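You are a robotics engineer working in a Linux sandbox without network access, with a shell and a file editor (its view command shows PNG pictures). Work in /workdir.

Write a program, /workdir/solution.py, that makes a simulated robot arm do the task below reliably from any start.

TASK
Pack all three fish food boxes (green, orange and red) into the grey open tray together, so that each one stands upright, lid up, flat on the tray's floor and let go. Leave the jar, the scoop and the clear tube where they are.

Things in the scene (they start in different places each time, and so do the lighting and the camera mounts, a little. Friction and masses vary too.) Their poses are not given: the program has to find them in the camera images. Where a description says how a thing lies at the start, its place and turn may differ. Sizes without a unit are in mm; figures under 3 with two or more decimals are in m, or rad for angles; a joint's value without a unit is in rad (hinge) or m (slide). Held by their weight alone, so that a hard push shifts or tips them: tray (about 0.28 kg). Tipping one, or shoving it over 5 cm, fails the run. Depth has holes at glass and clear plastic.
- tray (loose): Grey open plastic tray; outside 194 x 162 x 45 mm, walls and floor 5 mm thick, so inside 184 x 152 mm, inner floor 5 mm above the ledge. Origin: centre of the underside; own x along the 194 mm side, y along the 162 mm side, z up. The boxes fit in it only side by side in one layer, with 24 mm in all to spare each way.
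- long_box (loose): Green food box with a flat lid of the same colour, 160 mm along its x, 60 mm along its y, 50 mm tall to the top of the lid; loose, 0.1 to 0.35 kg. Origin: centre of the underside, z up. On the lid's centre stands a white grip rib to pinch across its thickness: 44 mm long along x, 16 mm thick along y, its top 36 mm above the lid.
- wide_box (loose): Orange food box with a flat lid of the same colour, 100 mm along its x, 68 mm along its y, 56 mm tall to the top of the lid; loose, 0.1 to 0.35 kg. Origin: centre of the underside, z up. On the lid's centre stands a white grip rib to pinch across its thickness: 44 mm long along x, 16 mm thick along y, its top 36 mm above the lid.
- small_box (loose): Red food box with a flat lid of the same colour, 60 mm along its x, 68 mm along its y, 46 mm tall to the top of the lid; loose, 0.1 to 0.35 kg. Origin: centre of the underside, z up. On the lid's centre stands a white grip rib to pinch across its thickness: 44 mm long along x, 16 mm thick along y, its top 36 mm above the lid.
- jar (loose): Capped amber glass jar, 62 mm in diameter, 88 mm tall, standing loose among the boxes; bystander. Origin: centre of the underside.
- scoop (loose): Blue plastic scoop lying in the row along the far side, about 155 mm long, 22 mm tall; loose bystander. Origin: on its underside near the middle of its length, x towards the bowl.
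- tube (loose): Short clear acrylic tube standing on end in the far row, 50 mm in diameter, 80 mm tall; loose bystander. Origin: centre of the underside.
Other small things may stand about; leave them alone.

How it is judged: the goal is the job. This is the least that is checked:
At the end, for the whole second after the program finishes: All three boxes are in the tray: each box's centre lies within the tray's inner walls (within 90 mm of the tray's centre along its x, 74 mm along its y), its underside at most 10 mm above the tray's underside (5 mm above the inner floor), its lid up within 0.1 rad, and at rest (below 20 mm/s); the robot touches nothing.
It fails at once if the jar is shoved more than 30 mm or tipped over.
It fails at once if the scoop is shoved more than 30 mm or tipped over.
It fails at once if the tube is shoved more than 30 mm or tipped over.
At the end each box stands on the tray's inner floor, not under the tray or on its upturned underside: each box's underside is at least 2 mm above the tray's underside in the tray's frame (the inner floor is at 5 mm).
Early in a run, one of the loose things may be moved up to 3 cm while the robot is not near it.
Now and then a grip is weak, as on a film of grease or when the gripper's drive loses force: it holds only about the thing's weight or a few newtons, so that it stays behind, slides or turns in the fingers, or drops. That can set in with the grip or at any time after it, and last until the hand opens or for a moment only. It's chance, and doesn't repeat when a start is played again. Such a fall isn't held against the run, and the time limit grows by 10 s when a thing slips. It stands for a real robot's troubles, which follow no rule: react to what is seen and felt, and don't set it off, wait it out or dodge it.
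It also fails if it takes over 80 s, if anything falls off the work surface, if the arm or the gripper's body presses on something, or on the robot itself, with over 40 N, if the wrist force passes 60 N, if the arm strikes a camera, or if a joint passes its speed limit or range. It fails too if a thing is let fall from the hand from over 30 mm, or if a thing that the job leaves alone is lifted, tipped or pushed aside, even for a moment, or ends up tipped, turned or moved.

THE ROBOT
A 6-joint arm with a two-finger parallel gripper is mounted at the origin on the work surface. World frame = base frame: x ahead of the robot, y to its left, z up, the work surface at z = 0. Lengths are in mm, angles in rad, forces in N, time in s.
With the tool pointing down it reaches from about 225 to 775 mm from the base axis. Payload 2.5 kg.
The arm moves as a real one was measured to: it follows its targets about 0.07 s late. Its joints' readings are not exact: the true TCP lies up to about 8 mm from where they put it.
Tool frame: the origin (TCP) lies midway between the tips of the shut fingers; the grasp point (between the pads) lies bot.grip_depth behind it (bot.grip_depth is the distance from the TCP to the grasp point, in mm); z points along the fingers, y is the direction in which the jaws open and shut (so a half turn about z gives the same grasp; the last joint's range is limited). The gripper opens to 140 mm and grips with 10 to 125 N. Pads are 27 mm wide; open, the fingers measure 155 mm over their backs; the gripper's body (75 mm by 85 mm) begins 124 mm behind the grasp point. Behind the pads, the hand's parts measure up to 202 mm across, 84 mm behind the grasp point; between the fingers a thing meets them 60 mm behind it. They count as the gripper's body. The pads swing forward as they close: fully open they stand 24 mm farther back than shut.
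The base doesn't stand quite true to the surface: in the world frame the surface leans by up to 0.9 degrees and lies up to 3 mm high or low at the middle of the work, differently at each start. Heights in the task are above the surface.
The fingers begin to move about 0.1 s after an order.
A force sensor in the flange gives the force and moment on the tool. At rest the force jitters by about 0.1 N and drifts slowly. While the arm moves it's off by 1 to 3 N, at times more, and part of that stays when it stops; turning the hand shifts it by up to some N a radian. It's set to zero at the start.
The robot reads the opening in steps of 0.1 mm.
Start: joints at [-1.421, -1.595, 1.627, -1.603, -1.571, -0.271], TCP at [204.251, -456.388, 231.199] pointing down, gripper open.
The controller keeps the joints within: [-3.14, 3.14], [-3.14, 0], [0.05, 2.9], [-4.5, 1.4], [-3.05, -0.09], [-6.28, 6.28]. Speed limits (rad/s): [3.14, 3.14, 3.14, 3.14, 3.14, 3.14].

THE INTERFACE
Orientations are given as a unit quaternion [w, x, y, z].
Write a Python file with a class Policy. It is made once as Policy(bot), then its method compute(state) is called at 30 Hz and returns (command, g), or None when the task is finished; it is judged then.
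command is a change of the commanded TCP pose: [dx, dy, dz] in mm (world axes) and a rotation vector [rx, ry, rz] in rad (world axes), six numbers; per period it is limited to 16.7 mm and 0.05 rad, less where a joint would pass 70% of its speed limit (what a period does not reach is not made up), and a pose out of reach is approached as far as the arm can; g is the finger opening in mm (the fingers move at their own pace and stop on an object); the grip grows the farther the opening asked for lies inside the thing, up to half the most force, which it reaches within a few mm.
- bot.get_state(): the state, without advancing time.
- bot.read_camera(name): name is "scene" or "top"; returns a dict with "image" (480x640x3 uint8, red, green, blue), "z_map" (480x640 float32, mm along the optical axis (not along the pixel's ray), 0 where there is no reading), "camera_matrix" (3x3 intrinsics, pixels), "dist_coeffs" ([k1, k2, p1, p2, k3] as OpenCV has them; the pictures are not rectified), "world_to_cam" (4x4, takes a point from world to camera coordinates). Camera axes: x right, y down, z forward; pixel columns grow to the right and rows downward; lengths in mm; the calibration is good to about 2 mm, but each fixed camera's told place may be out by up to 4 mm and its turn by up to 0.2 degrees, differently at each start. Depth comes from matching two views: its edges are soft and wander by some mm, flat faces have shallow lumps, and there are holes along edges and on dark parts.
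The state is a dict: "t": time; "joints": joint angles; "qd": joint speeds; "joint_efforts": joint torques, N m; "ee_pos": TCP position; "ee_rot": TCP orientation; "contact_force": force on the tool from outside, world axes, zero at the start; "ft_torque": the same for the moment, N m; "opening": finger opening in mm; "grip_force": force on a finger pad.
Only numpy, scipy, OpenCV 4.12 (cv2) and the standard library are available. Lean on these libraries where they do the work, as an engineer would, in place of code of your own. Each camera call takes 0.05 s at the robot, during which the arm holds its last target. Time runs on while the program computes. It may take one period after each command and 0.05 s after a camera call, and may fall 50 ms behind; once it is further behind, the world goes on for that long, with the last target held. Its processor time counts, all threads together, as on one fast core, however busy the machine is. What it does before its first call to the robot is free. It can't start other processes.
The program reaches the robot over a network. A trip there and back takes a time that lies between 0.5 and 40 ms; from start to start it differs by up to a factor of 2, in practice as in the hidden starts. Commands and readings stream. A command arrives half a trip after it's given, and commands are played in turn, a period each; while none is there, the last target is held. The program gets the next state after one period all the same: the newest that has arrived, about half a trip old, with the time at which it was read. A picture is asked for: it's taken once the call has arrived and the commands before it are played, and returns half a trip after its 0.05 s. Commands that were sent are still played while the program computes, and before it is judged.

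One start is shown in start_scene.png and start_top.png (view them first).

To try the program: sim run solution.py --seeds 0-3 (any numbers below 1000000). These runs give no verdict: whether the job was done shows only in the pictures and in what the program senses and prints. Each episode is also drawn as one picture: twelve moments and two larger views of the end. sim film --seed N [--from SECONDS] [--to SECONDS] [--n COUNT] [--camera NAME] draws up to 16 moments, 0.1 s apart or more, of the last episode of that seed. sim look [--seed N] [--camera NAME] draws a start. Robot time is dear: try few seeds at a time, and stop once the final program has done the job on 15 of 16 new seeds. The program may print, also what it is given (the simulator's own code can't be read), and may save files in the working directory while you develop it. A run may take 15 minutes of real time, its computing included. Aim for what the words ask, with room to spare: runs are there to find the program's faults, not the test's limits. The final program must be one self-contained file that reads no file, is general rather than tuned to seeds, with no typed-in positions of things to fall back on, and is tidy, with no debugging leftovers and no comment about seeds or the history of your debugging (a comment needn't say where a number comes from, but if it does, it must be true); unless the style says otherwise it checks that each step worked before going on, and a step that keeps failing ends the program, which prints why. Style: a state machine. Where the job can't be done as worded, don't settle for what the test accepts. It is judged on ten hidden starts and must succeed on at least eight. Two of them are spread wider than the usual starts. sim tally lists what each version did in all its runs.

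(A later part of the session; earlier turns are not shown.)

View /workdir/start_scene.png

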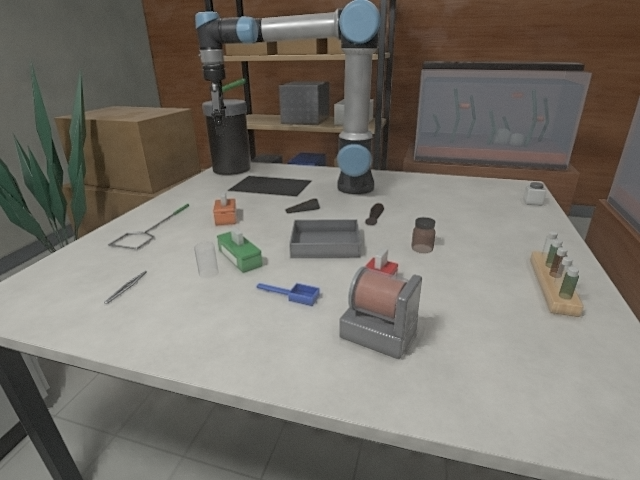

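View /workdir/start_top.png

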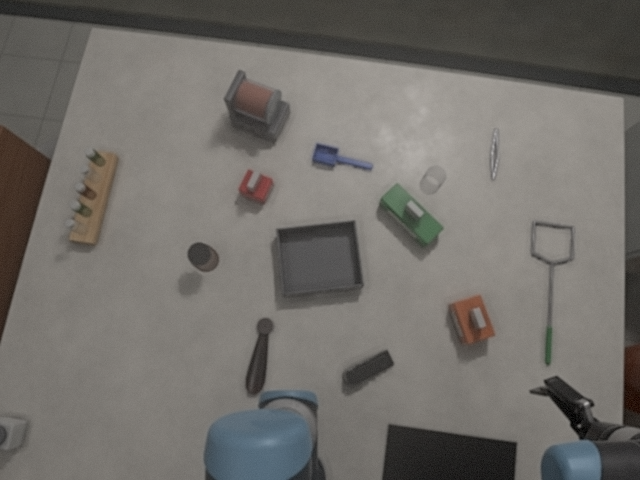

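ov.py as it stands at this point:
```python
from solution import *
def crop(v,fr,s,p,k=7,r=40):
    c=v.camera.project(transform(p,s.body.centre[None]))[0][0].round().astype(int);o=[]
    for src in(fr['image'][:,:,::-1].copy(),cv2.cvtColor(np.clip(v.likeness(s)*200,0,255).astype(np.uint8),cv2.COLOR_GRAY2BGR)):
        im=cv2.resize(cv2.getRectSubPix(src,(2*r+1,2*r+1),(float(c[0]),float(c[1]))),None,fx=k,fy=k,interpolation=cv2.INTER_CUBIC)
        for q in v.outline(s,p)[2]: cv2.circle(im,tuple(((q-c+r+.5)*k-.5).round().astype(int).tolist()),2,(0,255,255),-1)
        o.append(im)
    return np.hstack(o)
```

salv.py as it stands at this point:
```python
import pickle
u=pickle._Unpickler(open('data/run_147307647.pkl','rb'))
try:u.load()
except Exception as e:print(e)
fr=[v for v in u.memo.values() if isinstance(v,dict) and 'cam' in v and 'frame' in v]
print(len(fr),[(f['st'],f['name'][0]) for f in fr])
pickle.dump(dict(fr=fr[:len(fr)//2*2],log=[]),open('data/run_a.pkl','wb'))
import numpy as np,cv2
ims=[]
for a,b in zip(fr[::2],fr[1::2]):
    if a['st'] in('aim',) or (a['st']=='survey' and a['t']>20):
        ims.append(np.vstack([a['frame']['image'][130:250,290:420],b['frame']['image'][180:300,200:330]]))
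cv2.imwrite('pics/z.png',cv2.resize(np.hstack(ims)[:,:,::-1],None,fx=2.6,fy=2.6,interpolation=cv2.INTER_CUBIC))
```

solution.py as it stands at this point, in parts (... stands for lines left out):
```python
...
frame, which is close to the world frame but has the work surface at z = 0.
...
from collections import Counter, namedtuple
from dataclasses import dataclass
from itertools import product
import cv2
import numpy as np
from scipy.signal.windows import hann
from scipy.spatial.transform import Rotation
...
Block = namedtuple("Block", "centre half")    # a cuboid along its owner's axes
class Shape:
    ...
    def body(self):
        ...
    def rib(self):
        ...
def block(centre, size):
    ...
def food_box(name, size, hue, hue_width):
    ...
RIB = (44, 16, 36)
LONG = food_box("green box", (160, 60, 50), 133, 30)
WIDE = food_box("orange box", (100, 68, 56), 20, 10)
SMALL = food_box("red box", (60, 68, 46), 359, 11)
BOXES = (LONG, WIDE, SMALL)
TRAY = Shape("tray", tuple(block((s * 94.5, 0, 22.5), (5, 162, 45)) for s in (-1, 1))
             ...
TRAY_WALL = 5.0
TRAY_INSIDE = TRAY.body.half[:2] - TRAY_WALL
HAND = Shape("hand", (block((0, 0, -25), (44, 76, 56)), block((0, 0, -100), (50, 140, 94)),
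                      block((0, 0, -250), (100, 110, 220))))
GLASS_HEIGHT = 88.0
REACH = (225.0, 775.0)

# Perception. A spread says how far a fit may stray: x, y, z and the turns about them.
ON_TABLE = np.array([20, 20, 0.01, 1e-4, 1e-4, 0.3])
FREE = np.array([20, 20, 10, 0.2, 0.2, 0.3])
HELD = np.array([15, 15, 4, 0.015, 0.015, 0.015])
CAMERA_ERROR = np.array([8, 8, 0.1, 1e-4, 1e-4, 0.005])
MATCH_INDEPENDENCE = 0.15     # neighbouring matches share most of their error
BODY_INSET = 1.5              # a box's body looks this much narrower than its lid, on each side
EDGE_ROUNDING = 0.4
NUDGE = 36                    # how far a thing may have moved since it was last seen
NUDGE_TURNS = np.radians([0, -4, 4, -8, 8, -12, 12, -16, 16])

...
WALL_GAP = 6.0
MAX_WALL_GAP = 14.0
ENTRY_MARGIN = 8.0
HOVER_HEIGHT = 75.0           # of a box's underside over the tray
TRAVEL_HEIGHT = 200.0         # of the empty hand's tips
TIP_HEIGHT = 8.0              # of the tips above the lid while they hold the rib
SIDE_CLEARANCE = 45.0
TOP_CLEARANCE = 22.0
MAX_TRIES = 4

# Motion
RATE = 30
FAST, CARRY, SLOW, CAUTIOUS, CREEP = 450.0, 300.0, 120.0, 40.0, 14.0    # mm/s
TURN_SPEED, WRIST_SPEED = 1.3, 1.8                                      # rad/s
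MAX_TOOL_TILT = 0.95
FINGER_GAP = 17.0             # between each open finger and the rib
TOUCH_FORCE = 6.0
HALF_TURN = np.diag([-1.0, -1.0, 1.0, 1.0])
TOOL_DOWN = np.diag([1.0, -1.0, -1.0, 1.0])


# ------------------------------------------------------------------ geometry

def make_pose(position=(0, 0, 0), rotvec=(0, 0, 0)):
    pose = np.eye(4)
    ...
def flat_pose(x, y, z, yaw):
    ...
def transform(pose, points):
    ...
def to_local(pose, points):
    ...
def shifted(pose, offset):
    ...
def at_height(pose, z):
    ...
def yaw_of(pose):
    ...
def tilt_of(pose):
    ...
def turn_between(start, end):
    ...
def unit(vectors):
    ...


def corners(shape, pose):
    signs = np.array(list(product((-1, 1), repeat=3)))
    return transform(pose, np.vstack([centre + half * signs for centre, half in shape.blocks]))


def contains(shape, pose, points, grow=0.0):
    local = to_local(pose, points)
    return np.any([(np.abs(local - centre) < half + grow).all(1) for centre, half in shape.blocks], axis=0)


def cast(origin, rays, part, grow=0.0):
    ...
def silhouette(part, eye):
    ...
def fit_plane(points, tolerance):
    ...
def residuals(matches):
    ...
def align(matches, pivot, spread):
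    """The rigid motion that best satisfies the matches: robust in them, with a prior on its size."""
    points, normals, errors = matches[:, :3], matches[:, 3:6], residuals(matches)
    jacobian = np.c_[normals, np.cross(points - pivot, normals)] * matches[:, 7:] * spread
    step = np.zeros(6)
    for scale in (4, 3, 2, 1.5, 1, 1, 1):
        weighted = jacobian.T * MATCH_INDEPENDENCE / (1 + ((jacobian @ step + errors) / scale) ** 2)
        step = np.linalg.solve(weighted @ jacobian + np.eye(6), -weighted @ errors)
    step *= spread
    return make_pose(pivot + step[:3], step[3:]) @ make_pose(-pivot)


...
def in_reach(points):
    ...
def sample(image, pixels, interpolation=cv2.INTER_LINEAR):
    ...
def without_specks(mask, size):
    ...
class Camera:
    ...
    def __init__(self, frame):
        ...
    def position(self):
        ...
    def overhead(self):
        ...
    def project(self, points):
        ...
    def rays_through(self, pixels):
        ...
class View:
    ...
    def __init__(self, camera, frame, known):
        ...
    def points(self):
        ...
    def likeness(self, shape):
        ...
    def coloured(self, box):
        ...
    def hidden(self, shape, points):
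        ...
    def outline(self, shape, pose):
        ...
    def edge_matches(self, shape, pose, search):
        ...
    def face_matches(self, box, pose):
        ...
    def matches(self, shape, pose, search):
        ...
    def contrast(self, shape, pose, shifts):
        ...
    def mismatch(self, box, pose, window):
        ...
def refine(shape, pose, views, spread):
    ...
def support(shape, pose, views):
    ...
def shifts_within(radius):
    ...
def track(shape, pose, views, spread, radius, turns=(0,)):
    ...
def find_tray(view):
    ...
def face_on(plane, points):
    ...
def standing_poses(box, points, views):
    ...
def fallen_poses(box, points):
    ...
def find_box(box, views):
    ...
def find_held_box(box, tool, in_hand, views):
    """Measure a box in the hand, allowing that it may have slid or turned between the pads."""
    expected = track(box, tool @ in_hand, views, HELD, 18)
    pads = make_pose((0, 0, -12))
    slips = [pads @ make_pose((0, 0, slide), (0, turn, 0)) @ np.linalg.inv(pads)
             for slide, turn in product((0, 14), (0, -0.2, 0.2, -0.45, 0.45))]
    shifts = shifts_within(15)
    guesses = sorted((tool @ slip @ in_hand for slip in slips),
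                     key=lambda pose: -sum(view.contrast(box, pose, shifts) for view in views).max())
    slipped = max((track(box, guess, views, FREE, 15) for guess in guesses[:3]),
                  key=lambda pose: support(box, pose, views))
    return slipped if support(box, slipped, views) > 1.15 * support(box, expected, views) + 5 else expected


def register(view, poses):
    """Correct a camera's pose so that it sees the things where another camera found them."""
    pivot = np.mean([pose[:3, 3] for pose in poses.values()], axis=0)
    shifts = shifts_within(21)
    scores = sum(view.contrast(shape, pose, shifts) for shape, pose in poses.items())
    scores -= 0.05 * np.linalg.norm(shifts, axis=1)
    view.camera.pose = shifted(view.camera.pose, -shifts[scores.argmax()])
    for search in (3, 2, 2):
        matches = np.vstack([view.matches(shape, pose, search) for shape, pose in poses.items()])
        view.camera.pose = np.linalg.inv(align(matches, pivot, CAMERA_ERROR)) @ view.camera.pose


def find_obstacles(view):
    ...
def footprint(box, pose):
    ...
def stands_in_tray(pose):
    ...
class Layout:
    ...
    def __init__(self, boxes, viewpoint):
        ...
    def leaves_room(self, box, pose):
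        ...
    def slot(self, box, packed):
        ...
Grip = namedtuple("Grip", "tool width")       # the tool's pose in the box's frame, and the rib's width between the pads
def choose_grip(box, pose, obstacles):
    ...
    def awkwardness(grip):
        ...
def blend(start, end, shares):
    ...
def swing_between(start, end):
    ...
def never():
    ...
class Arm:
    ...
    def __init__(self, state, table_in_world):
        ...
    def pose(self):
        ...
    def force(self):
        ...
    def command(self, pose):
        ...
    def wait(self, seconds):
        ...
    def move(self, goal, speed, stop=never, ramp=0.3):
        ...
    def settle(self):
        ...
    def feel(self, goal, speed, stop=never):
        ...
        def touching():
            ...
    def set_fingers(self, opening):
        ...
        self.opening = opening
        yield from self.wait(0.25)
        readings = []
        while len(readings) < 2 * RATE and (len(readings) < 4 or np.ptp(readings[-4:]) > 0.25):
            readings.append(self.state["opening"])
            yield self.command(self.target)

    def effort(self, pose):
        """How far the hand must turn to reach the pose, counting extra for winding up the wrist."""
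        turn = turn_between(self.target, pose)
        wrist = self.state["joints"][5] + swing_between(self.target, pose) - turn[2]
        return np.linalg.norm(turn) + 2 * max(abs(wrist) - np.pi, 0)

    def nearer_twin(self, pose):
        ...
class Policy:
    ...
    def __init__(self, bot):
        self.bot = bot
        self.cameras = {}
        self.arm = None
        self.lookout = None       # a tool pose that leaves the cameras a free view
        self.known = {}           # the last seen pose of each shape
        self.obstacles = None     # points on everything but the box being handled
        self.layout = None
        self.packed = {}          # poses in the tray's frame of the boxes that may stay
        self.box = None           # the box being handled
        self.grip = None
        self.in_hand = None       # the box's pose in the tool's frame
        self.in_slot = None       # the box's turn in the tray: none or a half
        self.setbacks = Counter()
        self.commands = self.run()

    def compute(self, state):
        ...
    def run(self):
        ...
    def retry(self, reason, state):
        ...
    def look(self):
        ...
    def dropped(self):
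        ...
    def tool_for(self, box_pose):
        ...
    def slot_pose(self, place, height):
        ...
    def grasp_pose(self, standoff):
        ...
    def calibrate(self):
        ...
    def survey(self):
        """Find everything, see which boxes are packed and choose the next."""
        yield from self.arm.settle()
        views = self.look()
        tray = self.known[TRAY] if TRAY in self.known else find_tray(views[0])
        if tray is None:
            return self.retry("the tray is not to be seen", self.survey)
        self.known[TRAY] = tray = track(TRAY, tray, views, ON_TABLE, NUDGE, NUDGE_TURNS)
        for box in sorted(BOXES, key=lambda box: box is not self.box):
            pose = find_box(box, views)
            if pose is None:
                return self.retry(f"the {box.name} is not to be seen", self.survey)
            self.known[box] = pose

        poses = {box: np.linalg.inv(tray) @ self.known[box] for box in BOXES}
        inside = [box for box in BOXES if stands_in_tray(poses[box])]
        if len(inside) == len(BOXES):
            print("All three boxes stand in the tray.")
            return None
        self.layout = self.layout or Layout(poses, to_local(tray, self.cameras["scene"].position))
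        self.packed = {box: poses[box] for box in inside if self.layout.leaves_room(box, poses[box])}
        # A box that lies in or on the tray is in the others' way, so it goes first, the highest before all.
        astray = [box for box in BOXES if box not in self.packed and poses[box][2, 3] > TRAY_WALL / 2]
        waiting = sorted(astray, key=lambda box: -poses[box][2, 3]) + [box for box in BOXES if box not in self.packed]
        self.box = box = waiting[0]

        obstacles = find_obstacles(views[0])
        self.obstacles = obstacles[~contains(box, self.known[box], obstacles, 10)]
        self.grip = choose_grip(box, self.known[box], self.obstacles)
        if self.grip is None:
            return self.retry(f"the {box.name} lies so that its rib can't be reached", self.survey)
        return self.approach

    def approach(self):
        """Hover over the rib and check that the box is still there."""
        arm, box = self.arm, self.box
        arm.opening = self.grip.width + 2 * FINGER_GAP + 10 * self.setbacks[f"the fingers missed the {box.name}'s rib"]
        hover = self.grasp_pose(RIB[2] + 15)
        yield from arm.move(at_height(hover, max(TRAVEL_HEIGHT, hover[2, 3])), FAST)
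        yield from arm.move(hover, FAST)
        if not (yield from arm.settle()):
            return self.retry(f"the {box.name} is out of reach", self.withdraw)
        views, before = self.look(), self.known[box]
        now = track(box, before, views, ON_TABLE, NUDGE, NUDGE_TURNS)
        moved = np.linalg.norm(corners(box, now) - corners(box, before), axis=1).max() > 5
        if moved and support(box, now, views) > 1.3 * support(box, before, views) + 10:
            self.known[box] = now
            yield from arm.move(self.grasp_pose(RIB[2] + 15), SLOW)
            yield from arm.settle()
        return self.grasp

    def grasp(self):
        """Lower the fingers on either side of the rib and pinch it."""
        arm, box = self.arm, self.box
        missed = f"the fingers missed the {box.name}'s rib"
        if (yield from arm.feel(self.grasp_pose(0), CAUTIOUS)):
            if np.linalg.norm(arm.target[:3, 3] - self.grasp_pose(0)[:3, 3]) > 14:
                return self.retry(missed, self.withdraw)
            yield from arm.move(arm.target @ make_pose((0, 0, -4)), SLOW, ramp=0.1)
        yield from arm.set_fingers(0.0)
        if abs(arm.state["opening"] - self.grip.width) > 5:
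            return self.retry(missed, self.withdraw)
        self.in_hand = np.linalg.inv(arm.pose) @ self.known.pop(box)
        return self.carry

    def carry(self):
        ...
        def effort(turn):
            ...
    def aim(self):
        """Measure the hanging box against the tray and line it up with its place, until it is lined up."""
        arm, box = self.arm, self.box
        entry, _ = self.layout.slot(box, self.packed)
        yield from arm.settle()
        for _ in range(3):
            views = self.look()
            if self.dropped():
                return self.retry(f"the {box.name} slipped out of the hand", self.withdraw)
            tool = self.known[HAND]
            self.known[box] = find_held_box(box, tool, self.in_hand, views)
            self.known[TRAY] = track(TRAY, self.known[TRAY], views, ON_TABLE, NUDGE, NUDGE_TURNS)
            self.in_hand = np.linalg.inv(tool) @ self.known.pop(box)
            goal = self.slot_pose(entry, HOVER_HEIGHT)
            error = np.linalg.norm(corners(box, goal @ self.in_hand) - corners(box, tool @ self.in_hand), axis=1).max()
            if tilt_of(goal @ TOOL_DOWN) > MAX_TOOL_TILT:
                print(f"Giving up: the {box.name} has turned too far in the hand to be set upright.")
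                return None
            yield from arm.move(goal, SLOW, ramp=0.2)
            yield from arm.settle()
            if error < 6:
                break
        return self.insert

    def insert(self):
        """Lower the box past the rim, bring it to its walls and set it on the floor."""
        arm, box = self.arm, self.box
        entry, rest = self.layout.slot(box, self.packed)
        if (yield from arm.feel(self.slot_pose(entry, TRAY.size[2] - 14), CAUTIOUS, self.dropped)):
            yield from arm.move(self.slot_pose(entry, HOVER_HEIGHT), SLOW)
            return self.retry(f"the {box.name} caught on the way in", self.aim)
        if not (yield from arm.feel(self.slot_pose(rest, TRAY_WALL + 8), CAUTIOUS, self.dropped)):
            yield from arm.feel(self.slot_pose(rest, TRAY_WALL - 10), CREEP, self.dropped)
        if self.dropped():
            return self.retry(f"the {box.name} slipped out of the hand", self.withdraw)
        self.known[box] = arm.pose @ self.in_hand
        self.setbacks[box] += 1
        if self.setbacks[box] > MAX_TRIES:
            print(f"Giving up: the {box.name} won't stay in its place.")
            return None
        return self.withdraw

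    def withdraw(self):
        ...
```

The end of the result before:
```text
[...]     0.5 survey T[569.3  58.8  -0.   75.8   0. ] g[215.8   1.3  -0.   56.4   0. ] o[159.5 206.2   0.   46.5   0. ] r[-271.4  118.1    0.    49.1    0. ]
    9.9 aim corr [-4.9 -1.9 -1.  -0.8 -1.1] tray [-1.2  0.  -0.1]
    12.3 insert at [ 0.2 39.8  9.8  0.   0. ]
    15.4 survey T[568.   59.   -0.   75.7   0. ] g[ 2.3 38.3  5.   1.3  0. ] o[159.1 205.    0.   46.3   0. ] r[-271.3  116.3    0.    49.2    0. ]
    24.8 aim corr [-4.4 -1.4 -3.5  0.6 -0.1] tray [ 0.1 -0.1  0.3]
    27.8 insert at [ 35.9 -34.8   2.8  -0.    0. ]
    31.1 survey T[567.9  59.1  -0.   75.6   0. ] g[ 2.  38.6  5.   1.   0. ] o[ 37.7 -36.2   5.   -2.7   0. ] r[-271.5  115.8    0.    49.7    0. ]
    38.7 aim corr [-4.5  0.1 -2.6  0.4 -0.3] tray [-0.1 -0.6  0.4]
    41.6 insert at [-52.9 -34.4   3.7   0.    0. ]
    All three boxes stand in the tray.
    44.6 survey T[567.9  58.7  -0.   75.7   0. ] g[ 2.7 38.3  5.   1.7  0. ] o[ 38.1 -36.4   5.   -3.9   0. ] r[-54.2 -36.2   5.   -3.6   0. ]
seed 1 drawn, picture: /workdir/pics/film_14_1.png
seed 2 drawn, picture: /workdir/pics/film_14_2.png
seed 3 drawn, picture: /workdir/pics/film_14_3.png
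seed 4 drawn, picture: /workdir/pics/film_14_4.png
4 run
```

```bash
cd /workdir; cat > pl.py <<'E'
import pickle,sys,numpy as np,cv2
rows=[]
for spec in sys.argv[1:]:
    i,a,b=spec.split(':');a=float(a);b=float(b)
    L=pickle.load(open(f'data/log{i}.pkl','rb'));X=np.array([l[1] for l in L]);N=[l[0] for l in L];m=(X[:,0]>=a)&(X[:,0]<=b)
    im=np.full((320,1600,3),255,np.uint8);px=((X[:,0]-a)/(b-a)*1600)
    for f in range(-10,16,5):cv2.line(im,(0,200-f*10),(1600,200-f*10),(210,210,210))
    for y,c in((200-X[:,7]*10,(0,0,255)),(200-X[:,8]*10,(0,170,0)),(200-X[:,9]*10,(255,0,0)),(380-X[:,6]*1.6,(0,0,0)),(319-X[:,13]*3,(200,0,200)),(319-X[:,14]*1.5,(0,160,255))):
        cv2.polylines(im,[np.c_[px,y][m].astype(np.int32)],False,c,1,cv2.LINE_AA)
    for k in range(1,len(N)):
        if m[k] and N[k]!=N[k-1]:cv2.line(im,(int(px[k]),0),(int(px[k]),320),(150,150,150));cv2.putText(im,f'{N[k]} {X[k,0]:.1f}',(int(px[k]),14),0,.45,0)
    im[-1]=0;rows.append(im)
cv2.imwrite('pics/z.png',np.vstack(rows))
E
python3 pl.py 331570:17:21 331570:24:33 325790:33:42 637154:3:13 472740:3:14
```

View /workdir/pics/z.png

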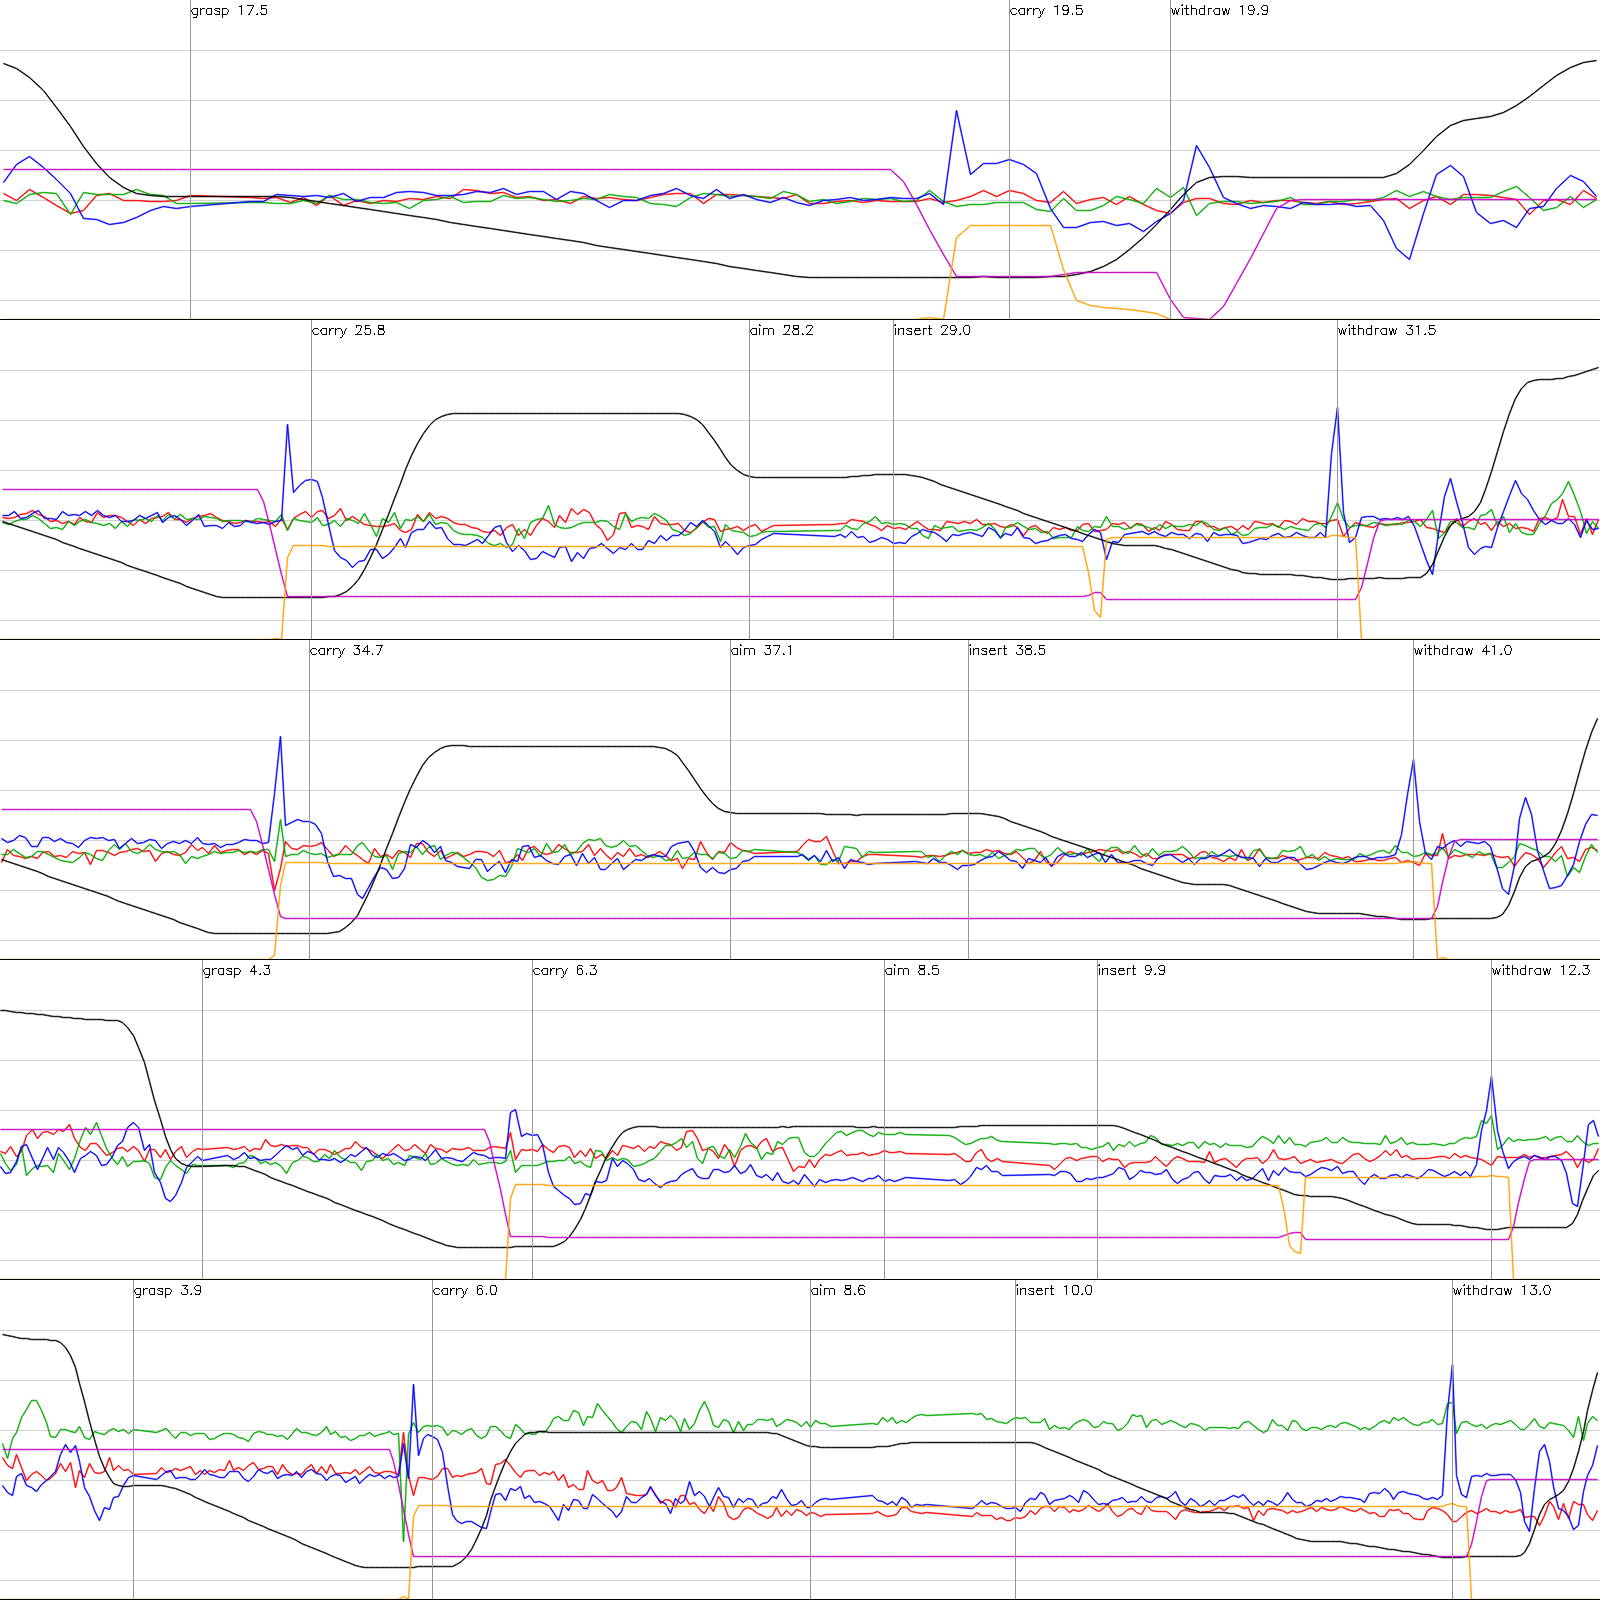

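```bash
cd /workdir; cat > rp.py <<'E'
import pickle,glob,sys
from ov import *
np.set_printoptions(precision=1,suppress=True,linewidth=200)
def desc(p): return None if p is None else np.r_[p[:3,3],(np.degrees(yaw_of(p))+90)%180-90,np.degrees(tilt_of(p))]
N={b.name:b for b in BOXES+(TRAY,HAND)}
def looks(i):
    fr=[pickle.load(open(f,'rb')) for f in sorted(glob.glob(f'data/r{i}_*.pkl'))]
    C=[Camera(f['frame']) for f in fr[:2]]
    for a,b in list(zip(fr[::2],fr[1::2]))[1:]:
        C[0].pose=a['cam'];C[1].pose=b['cam'];K={N[k]:v for k,v in a['known'].items()}
        yield a,b,K,[View(c,x['frame'],K) for c,x in zip(C,(a,b))]
def ids(): return sorted({f[6:].split('_')[0] for f in glob.glob('data/r[0-9]*_*.pkl')})
E
cat > t9.py <<'E'
from rp import *
rows=[]
for i in ids():
    for a,b,K,V in looks(i):
        if a['st']!='aim':continue
        x=N[a['box']];g=K[HAND]@a['in_hand'];e=track(x,g,V,HELD,18);f=refine(x,e,V,FREE);r=find_held_box(x,K[HAND],a['in_hand'],V)
        print(i,x.name,desc(e)-desc(g),round(support(x,e,V)),desc(f)-desc(g),round(support(x,f,V)),desc(r)-desc(g),round(support(x,r,V)))
        if i=='325790' and x is SMALL: rows+=[np.hstack([crop(v,q['frame'],x,p,5) for v,q in zip(V,(a,b))]) for p in(e,r)]
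cv2.imwrite('pics/z.png',np.vstack(rows))
E
python3 t9.py
```

View /workdir/pics/z.png

```text
325790 green box [-0.1  0.4 -2.6  0.7  0.6] 219 [ 0.4  0.4 -2.6  1.1  1. ] 220 [-0.1  0.4 -2.6  0.7  0.6] 219
325790 orange box [-1.5 -1.1 -0.1 -0.2  0.3] 142 [-0.9 -1.  -0.3 -0.4  1.5] 145 [-1.5 -1.1 -0.1 -0.2  0.3] 142
325790 red box [-0.4 -0.9  1.5  0.1  0.2] 56 [-2.6 -1.4  1.6  0.3  4.8] 53 [-3.4 -1.3  0.9  0.   5.6] 84
325790 red box [-1.  -0.2 -0.7  0.6  0.2] 51 [-1.9 -1.1  0.5  1.7  5. ] 54 [-1.  -0.2 -0.7  0.6  0.2] 51
331570 green box [-1.4 -0.7 -0.4 -0.2  0.3] 186 [-1.4 -0.6 -0.2 -0.5  0.7] 187 [-1.4 -0.7 -0.4 -0.2  0.3] 186
331570 orange box [-1.5  2.5 -1.6  0.5  1.3] 167 [-1.4  3.3 -1.5  1.6  2.6] 171 [-1.5  2.5 -1.6  0.5  1.3] 167
331570 red box [-0.8  3.1 -1.8  0.1  0.4] 87 [-3.6  2.5 -0.4  2.   6.6] 90 [-0.8  3.1 -1.8  0.1  0.4] 87
472740 green box [-3.6 10.1 -2.6  1.4  0.9] 192 [-3.9  9.8 -2.7  2.2  0.7] 193 [-3.6 10.1 -2.6  1.4  0.9] 192
472740 green box [-0.1  0.5 -0.3  0.1  0.2] 214 [-0.   0.4 -0.3  0.1  0.1] 213 [-0.1  0.5 -0.3  0.1  0.2] 214
472740 orange box [ 0.6  1.5 -2.6  0.8  0.1] 146 [ 1.   1.1 -2.6  1.5  0.4] 147 [ 0.6  1.5 -2.6  0.8  0.1] 146
472740 red box [-0.8 -0.  -1.7  0.3  0.1] 55 [-3.2 -0.5  0.2  0.8  5.8] 56 [-0.8 -0.  -1.7  0.3  0.1] 55
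637154 green box [-5.3 -2.2 -1.  -0.5  0.6] 191 [-5.1 -2.3 -1.  -1.   1.4] 193 [-5.3 -2.2 -1.  -0.5  0.6] 191
637154 green box [ 0.4  0.4 -0.  -0.2  0.4] 191 [ 1.3  0.3  0.3 -0.3  2.3] 190 [ 0.4  0.4 -0.  -0.2  0.4] 191
637154 orange box [-4.7 -1.3 -3.7  0.3  0.1] 162 [-4.6 -1.4 -3.8  0.5  0.4] 163 [-4.7 -1.3 -3.7  0.3  0.1] 162
637154 orange box [ 0.3 -0.   0.2  0.3  0. ] 164 [ 0.4 -0.1  0.2  0.5  0.2] 165 [ 0.3 -0.   0.2  0.3  0. ] 164
637154 red box [-4.5  0.1 -2.6  0.4  0.3] 86 [-6.9 -0.6 -1.   2.3  6.4] 95 [-4.5  0.1 -2.6  0.4  0.3] 86
```

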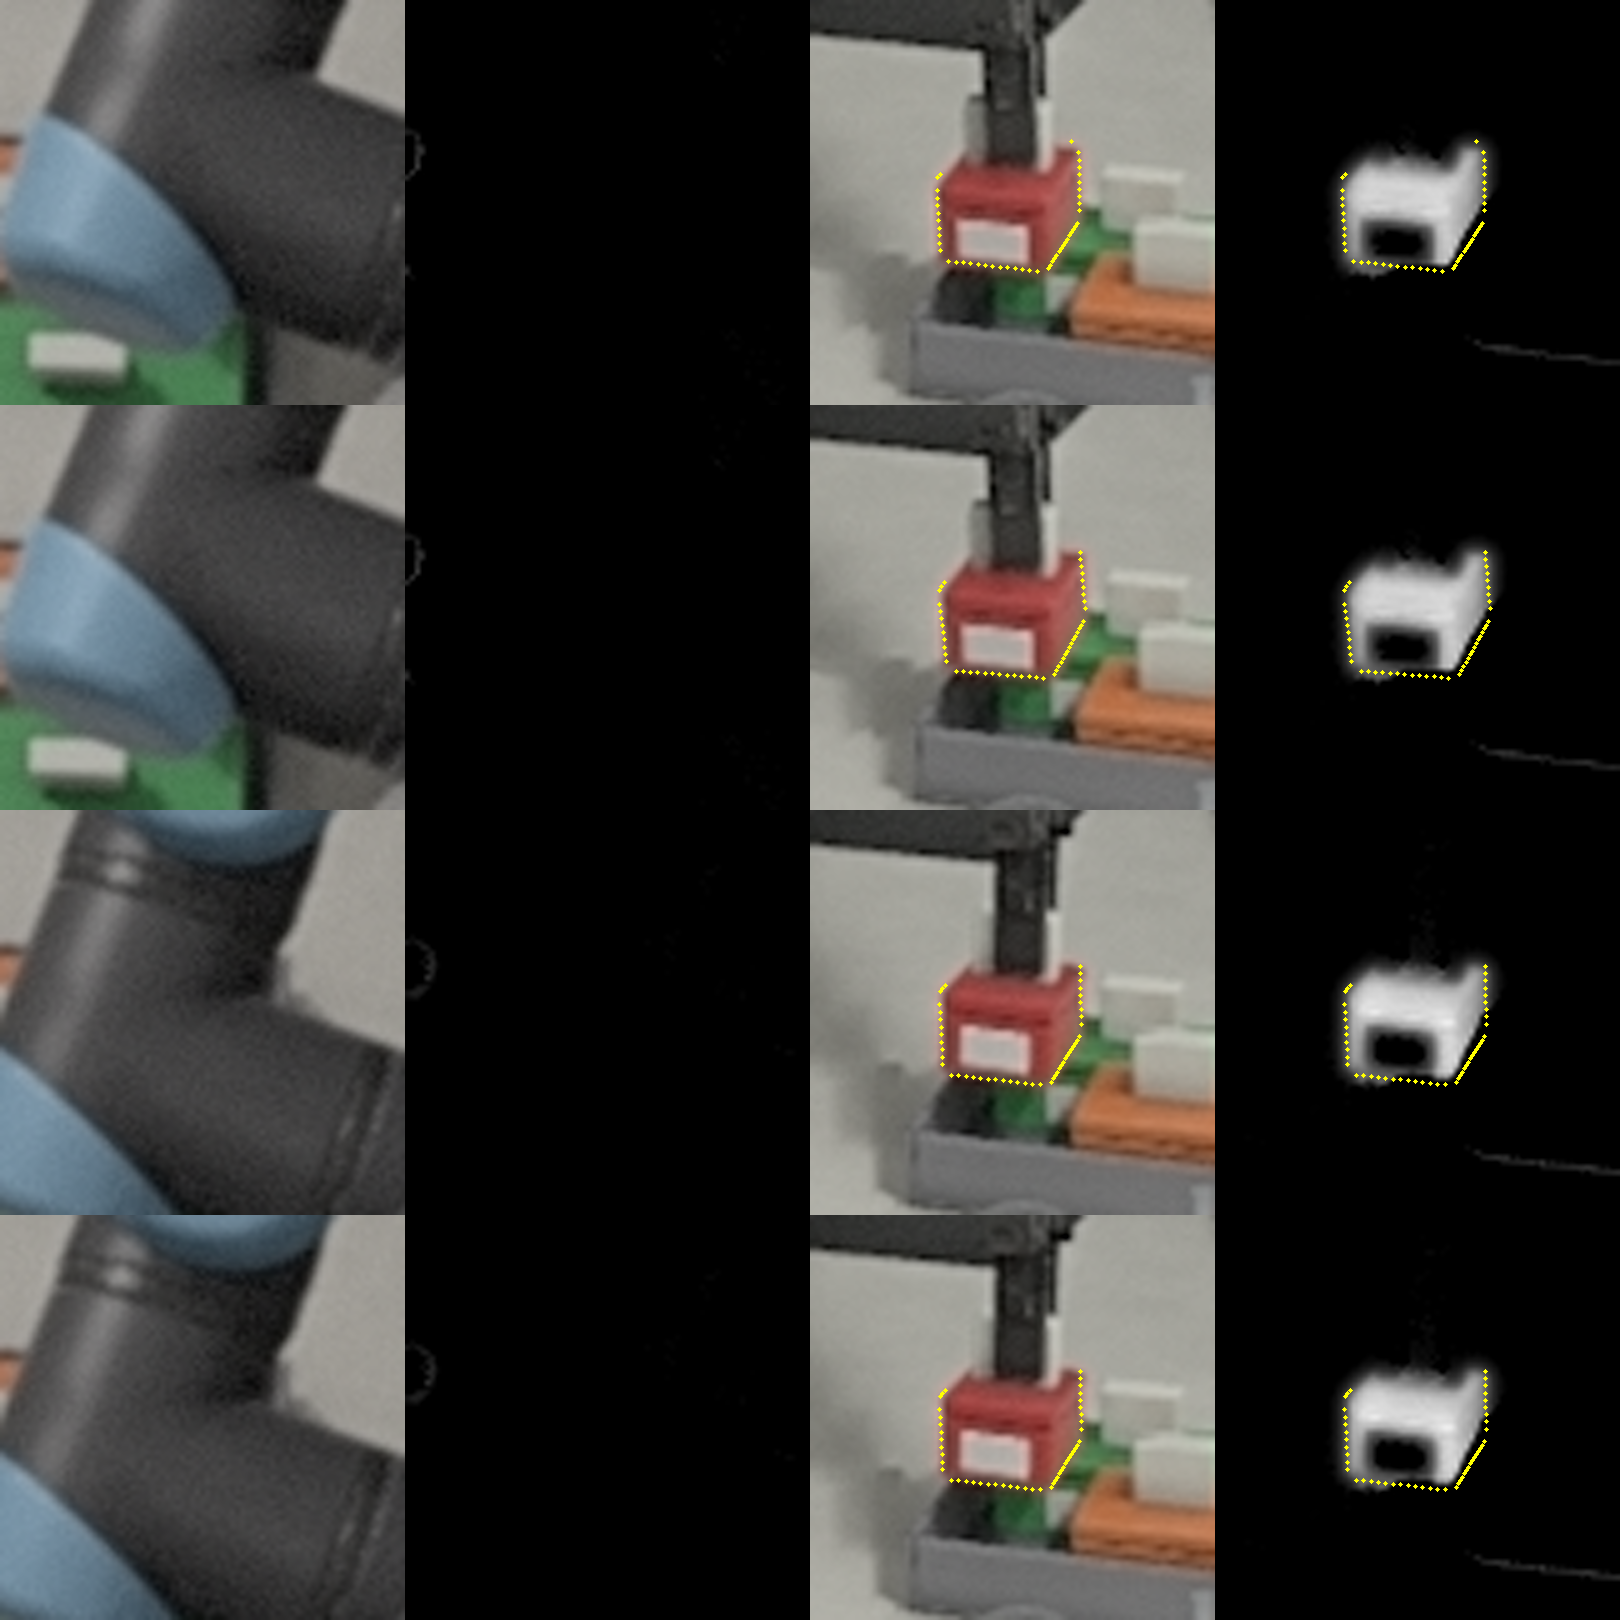

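```bash
cd /workdir; python3 - <<'E'
s=open('solution.py').read()
def rep(a,b):
    global s
    assert s.count(a)==1,a
    s=s.replace(a,b)
for n in("ON_TABLE","FREE","HELD","CAMERA_ERROR"): rep(n+" = np.array(",n+" = np.diag(")
rep("CAMERA_ERROR = ","SLIPPED = np.diag([15, 15, 10, 0.015, 0.2, 0.015])    # along the tool's axes\nCAMERA_ERROR = ")
rep("* matches[:, 7:] * spread","* matches[:, 7:] @ spread")
rep("    step *= spread\n","    step = spread @ step\n")
rep('''    slipped = max((track(box, guess, views, FREE, 15) for guess in guesses[:3]),
                  key=lambda pose: support(box, pose, views))
    return slipped if support(box, slipped, views) > 1.15 * support(box, expected, views) + 5 else expected
''','''    spread = np.kron(np.eye(2), tool[:3, :3]) @ SLIPPED
    slipped = max((track(box, guess, views, spread, 15) for guess in guesses[:3]),
                  key=lambda pose: support(box, pose, views))
    differs = np.linalg.norm(corners(box, slipped) - corners(box, expected), axis=1).max() > 9
    return slipped if differs and support(box, slipped, views) > 1.15 * support(box, expected, views) + 5 else expected
''')
s=s.replace("np.linalg.norm(corners(box, slipped) - corners(box, expected), axis=1).max()","displacement(box, slipped, expected)")
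rep("np.linalg.norm(corners(box, now) - corners(box, before), axis=1).max()","displacement(box, now, before)")
rep("np.linalg.norm(corners(box, goal @ self.in_hand) - corners(box, tool @ self.in_hand), axis=1).max()","displacement(box, goal @ self.in_hand, tool @ self.in_hand)")
rep("def contains(",'''def displacement(shape, pose, other):
    """How far the shape's corners move at most from one pose to the other."""
    return np.linalg.norm(corners(shape, pose) - corners(shape, other), axis=1).max()


def contains(''')
rep("120.0, 40.0, 14.0","120.0, 30.0, 14.0")
rep("MAX_TOOL_TILT =","CLOSING_SPEED = 75.0                                                    # mm/s\nMAX_TOOL_TILT =")
rep('''    def effort(self, pose):''','''    def pinch(self, width):
        """Close gently, so that an off-centre thing is eased to the middle, then squeeze."""
        for self.opening in np.arange(self.opening, width - 4, -CLOSING_SPEED / RATE):
            yield self.command(self.target)
        yield from self.set_fingers(0.0)

    def effort(self, pose):''')
rep("        for self.opening in np.arange(self.opening, width - 4, -CLOSING_SPEED / RATE):\n","        while self.opening > width - 4:\n            self.opening -= CLOSING_SPEED / RATE\n")
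rep("        yield from arm.set_fingers(0.0)\n","        yield from arm.pinch(self.grip.width)\n")
rep('''        self.setbacks[box] += 1
        if self.setbacks[box] > MAX_TRIES:
            print(f"Giving up: the {box.name} won't stay in its place.")
            return None
''','''        self.just_placed = box
''')
rep('''        self.setbacks = Counter()''','''        self.just_placed = None   # a box whose placing is still to be checked
        self.setbacks = Counter()''')
rep('''can't be reached", self.survey)
''','''can't be reached", self.survey)
        placed, self.just_placed = self.just_placed, None
        if placed and placed not in self.packed:
            return self.retry(f"the {placed.name} didn't end up in its place", self.approach)
''')
open('solution.py','w').write(s)
E
cat > scen.py <<'E'


# ---- staged mishaps: the first time a box is about to go in, it is set down wrongly instead
_Log=Policy
class Policy(_Log):
    done=False
    def insert(s):
        if s.done or s.box is not SC_BOX: return (yield from super().insert())
        s.done=True;a=s.arm;entry,_=s.layout.slot(s.box,s.packed);w=s.layout.walls[s.box]
        if SC=='rim':
            at=entry+w*np.array(SC_OFF)
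            yield from a.move(s.slot_pose(at,HOVER_HEIGHT),SLOW);yield from a.settle()
            yield from a.feel(s.slot_pose(at,0),CAUTIOUS)
        else:
            yield from a.move(at_height(a.target,210),CARRY)
            p=flat_pose(*s.home[:2,3],0,yaw_of(s.home))
            g=min((s.tool_for(p@flat_pose(0,0,0,t)@make_pose(rotvec=SC_ROLL)) for t in(0,np.pi)),key=lambda t:-t[:2,2]@unit(t[:2,3]))
            g=shifted(g,(0,0,15-corners(s.box,g@s.in_hand)[:,2].min()))
            yield from a.move(at_height(g,210),CARRY);yield from a.move(g,CARRY);yield from a.settle()
            yield from a.feel(shifted(g,(0,0,-30)),CREEP);a.opening=110
        print('staged')
        return s.withdraw
    def grasp(s):
        s.home=s.known[s.box];print('   grip',s.grip.width,round(tilt_of(s.grip.tool@TOOL_DOWN),2),round(tilt_of(s.home@s.grip.tool@TOOL_DOWN),2))
        return (yield from super().grasp())
E
mk(){ (cat solution.py devtail.py; echo "$2"; cat scen.py) > $1; }
mk sa.py "SC='rim';SC_BOX=WIDE;SC_OFF=(30,0)"; mk sb.py "SC='side';SC_BOX=LONG;SC_ROLL=(1.1,0,0)"; mk sc.py "SC='rim';SC_BOX=SMALL;SC_OFF=(0,28)"
sim run sa.py --seeds 5 > a.txt & sim run sb.py --seeds 3 > b.txt & sim run sc.py --seeds 6 >c.txt; wait; cat a.txt b.txt c.txt
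```

```text
seed 5: ran (66.38 s, 2.45 s of it while the program computed)
  peaks (forces smoothed over 0.04 s; joint_speed as a share of its limit): {'wrist_N': 20.62, 'joint_speed': 0.4}
  printed:
    id 684395
    0.5 survey T[474.6 138.5  -0.   82.6   0. ] g[-466.  -136.4   -0.    86.3    0. ] o[ 201.  -107.    -0.   -40.6    0. ] r[249.   85.4  -0.    3.    0. ]
       grip 16 0.0 0.0
    11.0 aim corr [-1.4  6.3 -2.2  2.  -0.3] tray [ 18.6 -13.6   0.9]
    14.5 insert at [-0.  39.9  1.9  0.   0. ]
    17.6 survey T[492.7 124.7  -0.   83.    0. ] g[-0.1 37.9  5.  -0.7  0. ] o[211.6 -88.7  -0.  -41.4   0. ] r[261.3 103.1  -0.    2.4   0. ]
       grip 16 0.0 0.0
    28.3 aim corr [ 1.6  6.3 -0.3  0.8 -1.6] tray [-2.2 -0.3 -0.1]
    staged
    30.2 insert at [-57.7 -35.2  42.    0.    0.1]
    33.1 survey T[492.6 123.5  -0.   82.8   0. ] g[ 1.5 39.4  5.  -2.1  0. ] o[-37.7 -26.5   5.   -0.1   0. ] r[261.9 104.2  -0.    2.5   0. ]
       grip 16 0.0 0.0
    41.3 aim corr [ 0.8 -0.1 -1.6  0.1 -0.9] tray [-1.9  0.6  0.3]
    44.8 insert at [-36.1 -34.9   3.8  -0.    0. ]
    47.8 survey T[491.9 123.8  -0.   82.9   0. ] g[ 1.2 38.5  5.  -1.6  0. ] o[-35.5 -32.    5.    0.7   0. ] r[261.9 103.2  -0.    2.7   0. ]
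       grip 16 0.0 0.0
    57.9 aim corr [ 0.4  3.5 -1.5  0.7 -0.2] tray [-1.6  0.2 -0.2]
    61.3 insert at [ 53.5 -35.1   3.   -0.    0. ]
    All three boxes stand in the tray.
    64.7 survey T[492.3 123.9  -0.   82.9   0. ] g[ 1.1 38.7  5.  -1.7  0. ] o[-35.3 -31.7   5.    1.    0. ] r[ 52.2 -31.9   5.   -2.4   0. ]
seed 5 drawn, picture: /workdir/pics/film_15_5.png
1 run
seed 3: ran (69.55 s, 2.29 s of it while the program computed)
  peaks (forces smoothed over 0.04 s; joint_speed as a share of its limit): {'wrist_N': 9.25, 'joint_speed': 0.7}
  printed:
    id 842153
    0.5 survey T[576.4   4.4  -0.  -87.7   0. ] g[-282.8  244.     0.   -78.3    0. ] o[380.7  25.7   0.   79.    0. ] r[-246.     7.7    0.    12.4    0. ]
       grip 16 0.0 0.0
    9.4 aim corr [-0.7  0.1 -2.9  0.8 -0.7] tray [-0.8  0.  -0. ]
    staged
    14.2 insert at [-283.1  243.2   27.1  -78.2   63.1]
    18.2 survey T[576.4   4.4  -0.  -87.7   0. ] g[-261.2  241.3   29.3  -76.8   89.3] o[380.4  25.6   0.   79.5   0. ] r[-246.1    7.6    0.    12.2    0. ]
       grip 44 0.8 0.76
    29.6 aim corr [-2.1  5.7 -4.1 -0.8 -1.5] tray [-1.2  0.1  0. ]
    33.0 insert at [ 0.  39.5  3.7  0.   0.1]
    35.9 survey T[574.8   4.5  -0.  -87.8   0. ] g[ 1.5 40.3  5.  -0.3  0. ] o[380.4  24.4   0.   79.6   0. ] r[-246.2    5.4    0.    12.8    0. ]
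       grip 16 0.0 0.0
    46.4 aim corr [-1.2 -1.4 -0.5  0.2 -0.3] tray [0.5 1.  1. ]
    49.9 insert at [ 36.  -33.4   3.4   0.    0. ]
    53.1 survey T[574.8   4.5  -0.  -87.7   0. ] g[ 1.6 40.3  5.  -0.4  0. ] o[ 38.9 -37.3   5.    1.7   0. ] r[-246.2    5.9    0.    12.7    0. ]
       grip 16 0.0 0.0
    61.6 aim corr [-0.4 -1.3  1.2  0.3 -0.2] tray [0.4 0.  0.3]
    64.8 insert at [-52.  -33.5   6.4   0.    0. ]
    All three boxes stand in the tray.
    67.8 survey T[574.9   4.7  -0.  -87.5   0. ] g[ 1.8 40.6  5.  -0.9  0. ] o[ 38.3 -37.    5.    1.4   0. ] r[-51.1 -34.    5.    0.9   0. ]
seed 3 drawn, picture: /workdir/pics/film_16_3.png
1 run
seed 6: ran (90.72 s, 4.07 s of it while the program computed)
  peaks (forces smoothed over 0.04 s; joint_speed as a share of its limit): {'wrist_N': 24.88, 'joint_speed': 0.64}
  printed:
    id 882657
    0.6 survey T[516.7 -29.   -0.   85.9   0. ] g[245.5  16.4  -0.  -86.9   0. ] o[-190.6 -113.4    0.    25.3    0. ] r[-371.9   60.4    0.    18.1    0. ]
       grip 16 0.0 0.0
    11.1 aim corr [-1.5  8.9 -0.4  1.4 -0.9] tray [-0.5  0.4 -0. ]
    14.5 insert at [ 0.  39.9  3.4  0.   0. ]
    17.2 survey T[515.9 -29.   -0.   85.9   0. ] g[ 0.5 39.9  5.  -1.2  0. ] o[-190.5 -113.8    0.    25.1    0. ] r[-371.8   59.8    0.    18.1    0. ]
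       grip 16 0.0 0.0
    26.6 aim corr [-4.  -1.6 -2.4  0.5 -0.1] tray [0.3 0.6 0.3]
    30.2 insert at [ 36.  -34.    2.5   0.    0. ]
    33.1 survey T[515.9 -28.9  -0.   85.9   0. ] g[ 0.8 40.4  5.  -0.2  0. ] o[ 38.6 -38.2   5.    2.5   0. ] r[-371.9   59.7    0.    17.8    0. ]
       grip 16 0.0 0.0
    38.1 grasp open 15.8 gf 7 F [-2.5 -5.4  0.4]
    Trying again: the red box slipped out of the hand.
    38.5 carry open 3.5 gf 0 F [-2.8 -4.6 -0.4]
    40.6 survey T[516.1 -28.9  -0.   86.    0. ] g[ 0.8 40.4  5.   0.   0. ] o[ 38.8 -38.1   5.    2.    0. ] r[-370.7   56.6    0.    18.5    0. ]
       grip 16 0.0 0.0
    45.7 grasp open 15.7 gf 9 F [-2.2 -4.7  1.5]
    Trying again: the red box slipped out of the hand.
    46.1 carry open 4.1 gf 0 F [-3.1 -3.6 -2. ]
    48.1 survey T[516.  -28.9  -0.   86.    0. ] g[ 0.8 40.5  5.  -0.5  0. ] o[ 38.4 -37.5   5.    0.3   0. ] r[-369.    52.5    0.    19.     0. ]
       grip 16 0.0 0.0
    56.6 aim corr [-2.9  0.1  0.3  0.4 -0.3] tray [0.3 0.3 0.2]
    staged
    58.4 insert at [-52.  -61.7  45.3   0.    0.1]
    61.2 survey T[515.7 -29.3  -0.   85.9   0. ] g[ 1.1 41.1  5.  -0.4  0. ] o[ 38.7 -38.9   5.    1.7   0. ] r[-58.3 -46.1  35.2   1.8  67.6]
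       grip 44 0.4 0.78
    Trying again: the fingers missed the red box's rib.
    64.5 grasp open 78.1 gf 6 F [-3.3 -4.3 13.6]
    67.5 survey T[515.7 -29.4  -0.   85.9   0. ] g[ 1.1 38.6  5.  -0.7  0. ] o[ 38.6 -38.8   5.    1.9   0. ] r[-64.9 -17.7  33.  -89.1  46.2]
       grip 16 0.4 0.41
    Trying again: the fingers missed the red box's rib.
    73.3 grasp open 0.0 gf 0 F [ 0.2 -4.3 -0.2]
    76.2 survey T[515.8 -29.4  -0.   85.8   0. ] g[ 1.7 39.   5.  -0.1  0. ] o[ 38.5 -37.9   5.    2.1   0. ] r[-59.3 -48.   36.4   2.4  69.7]
       grip 44 0.4 0.82
    Trying again: the fingers missed the red box's rib.
    79.7 grasp open 98.1 gf 5 F [-4.1 -4.4 13.7]
    Trying again: the red box lies so that its rib can't be reached.
    82.8 survey T[515.9 -29.4  -0.   86.    0. ] g[ 1.3 37.2  5.  -3.6  0. ] o[ 38.8 -38.5   5.    3.1   0. ] r[-63.1 -52.2  64.    2.2 136.2]
    83.3 survey T[515.8 -29.3  -0.   85.9   0. ] g[ 0.8 36.7  5.  -4.6  0. ] o[ 38.8 -38.2   5.    2.7   0. ] r[-62.7 -19.2  31.  -89.1  46.3]
       grip 16 0.4 0.41
    Giving up: the fingers missed the red box's rib (4 times).
    89.4 grasp open 0.0 gf 0 F [ 0.2 -4.7 -0.8]
seed 6 drawn, picture: /workdir/pics/film_17_6.png
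1 run
```

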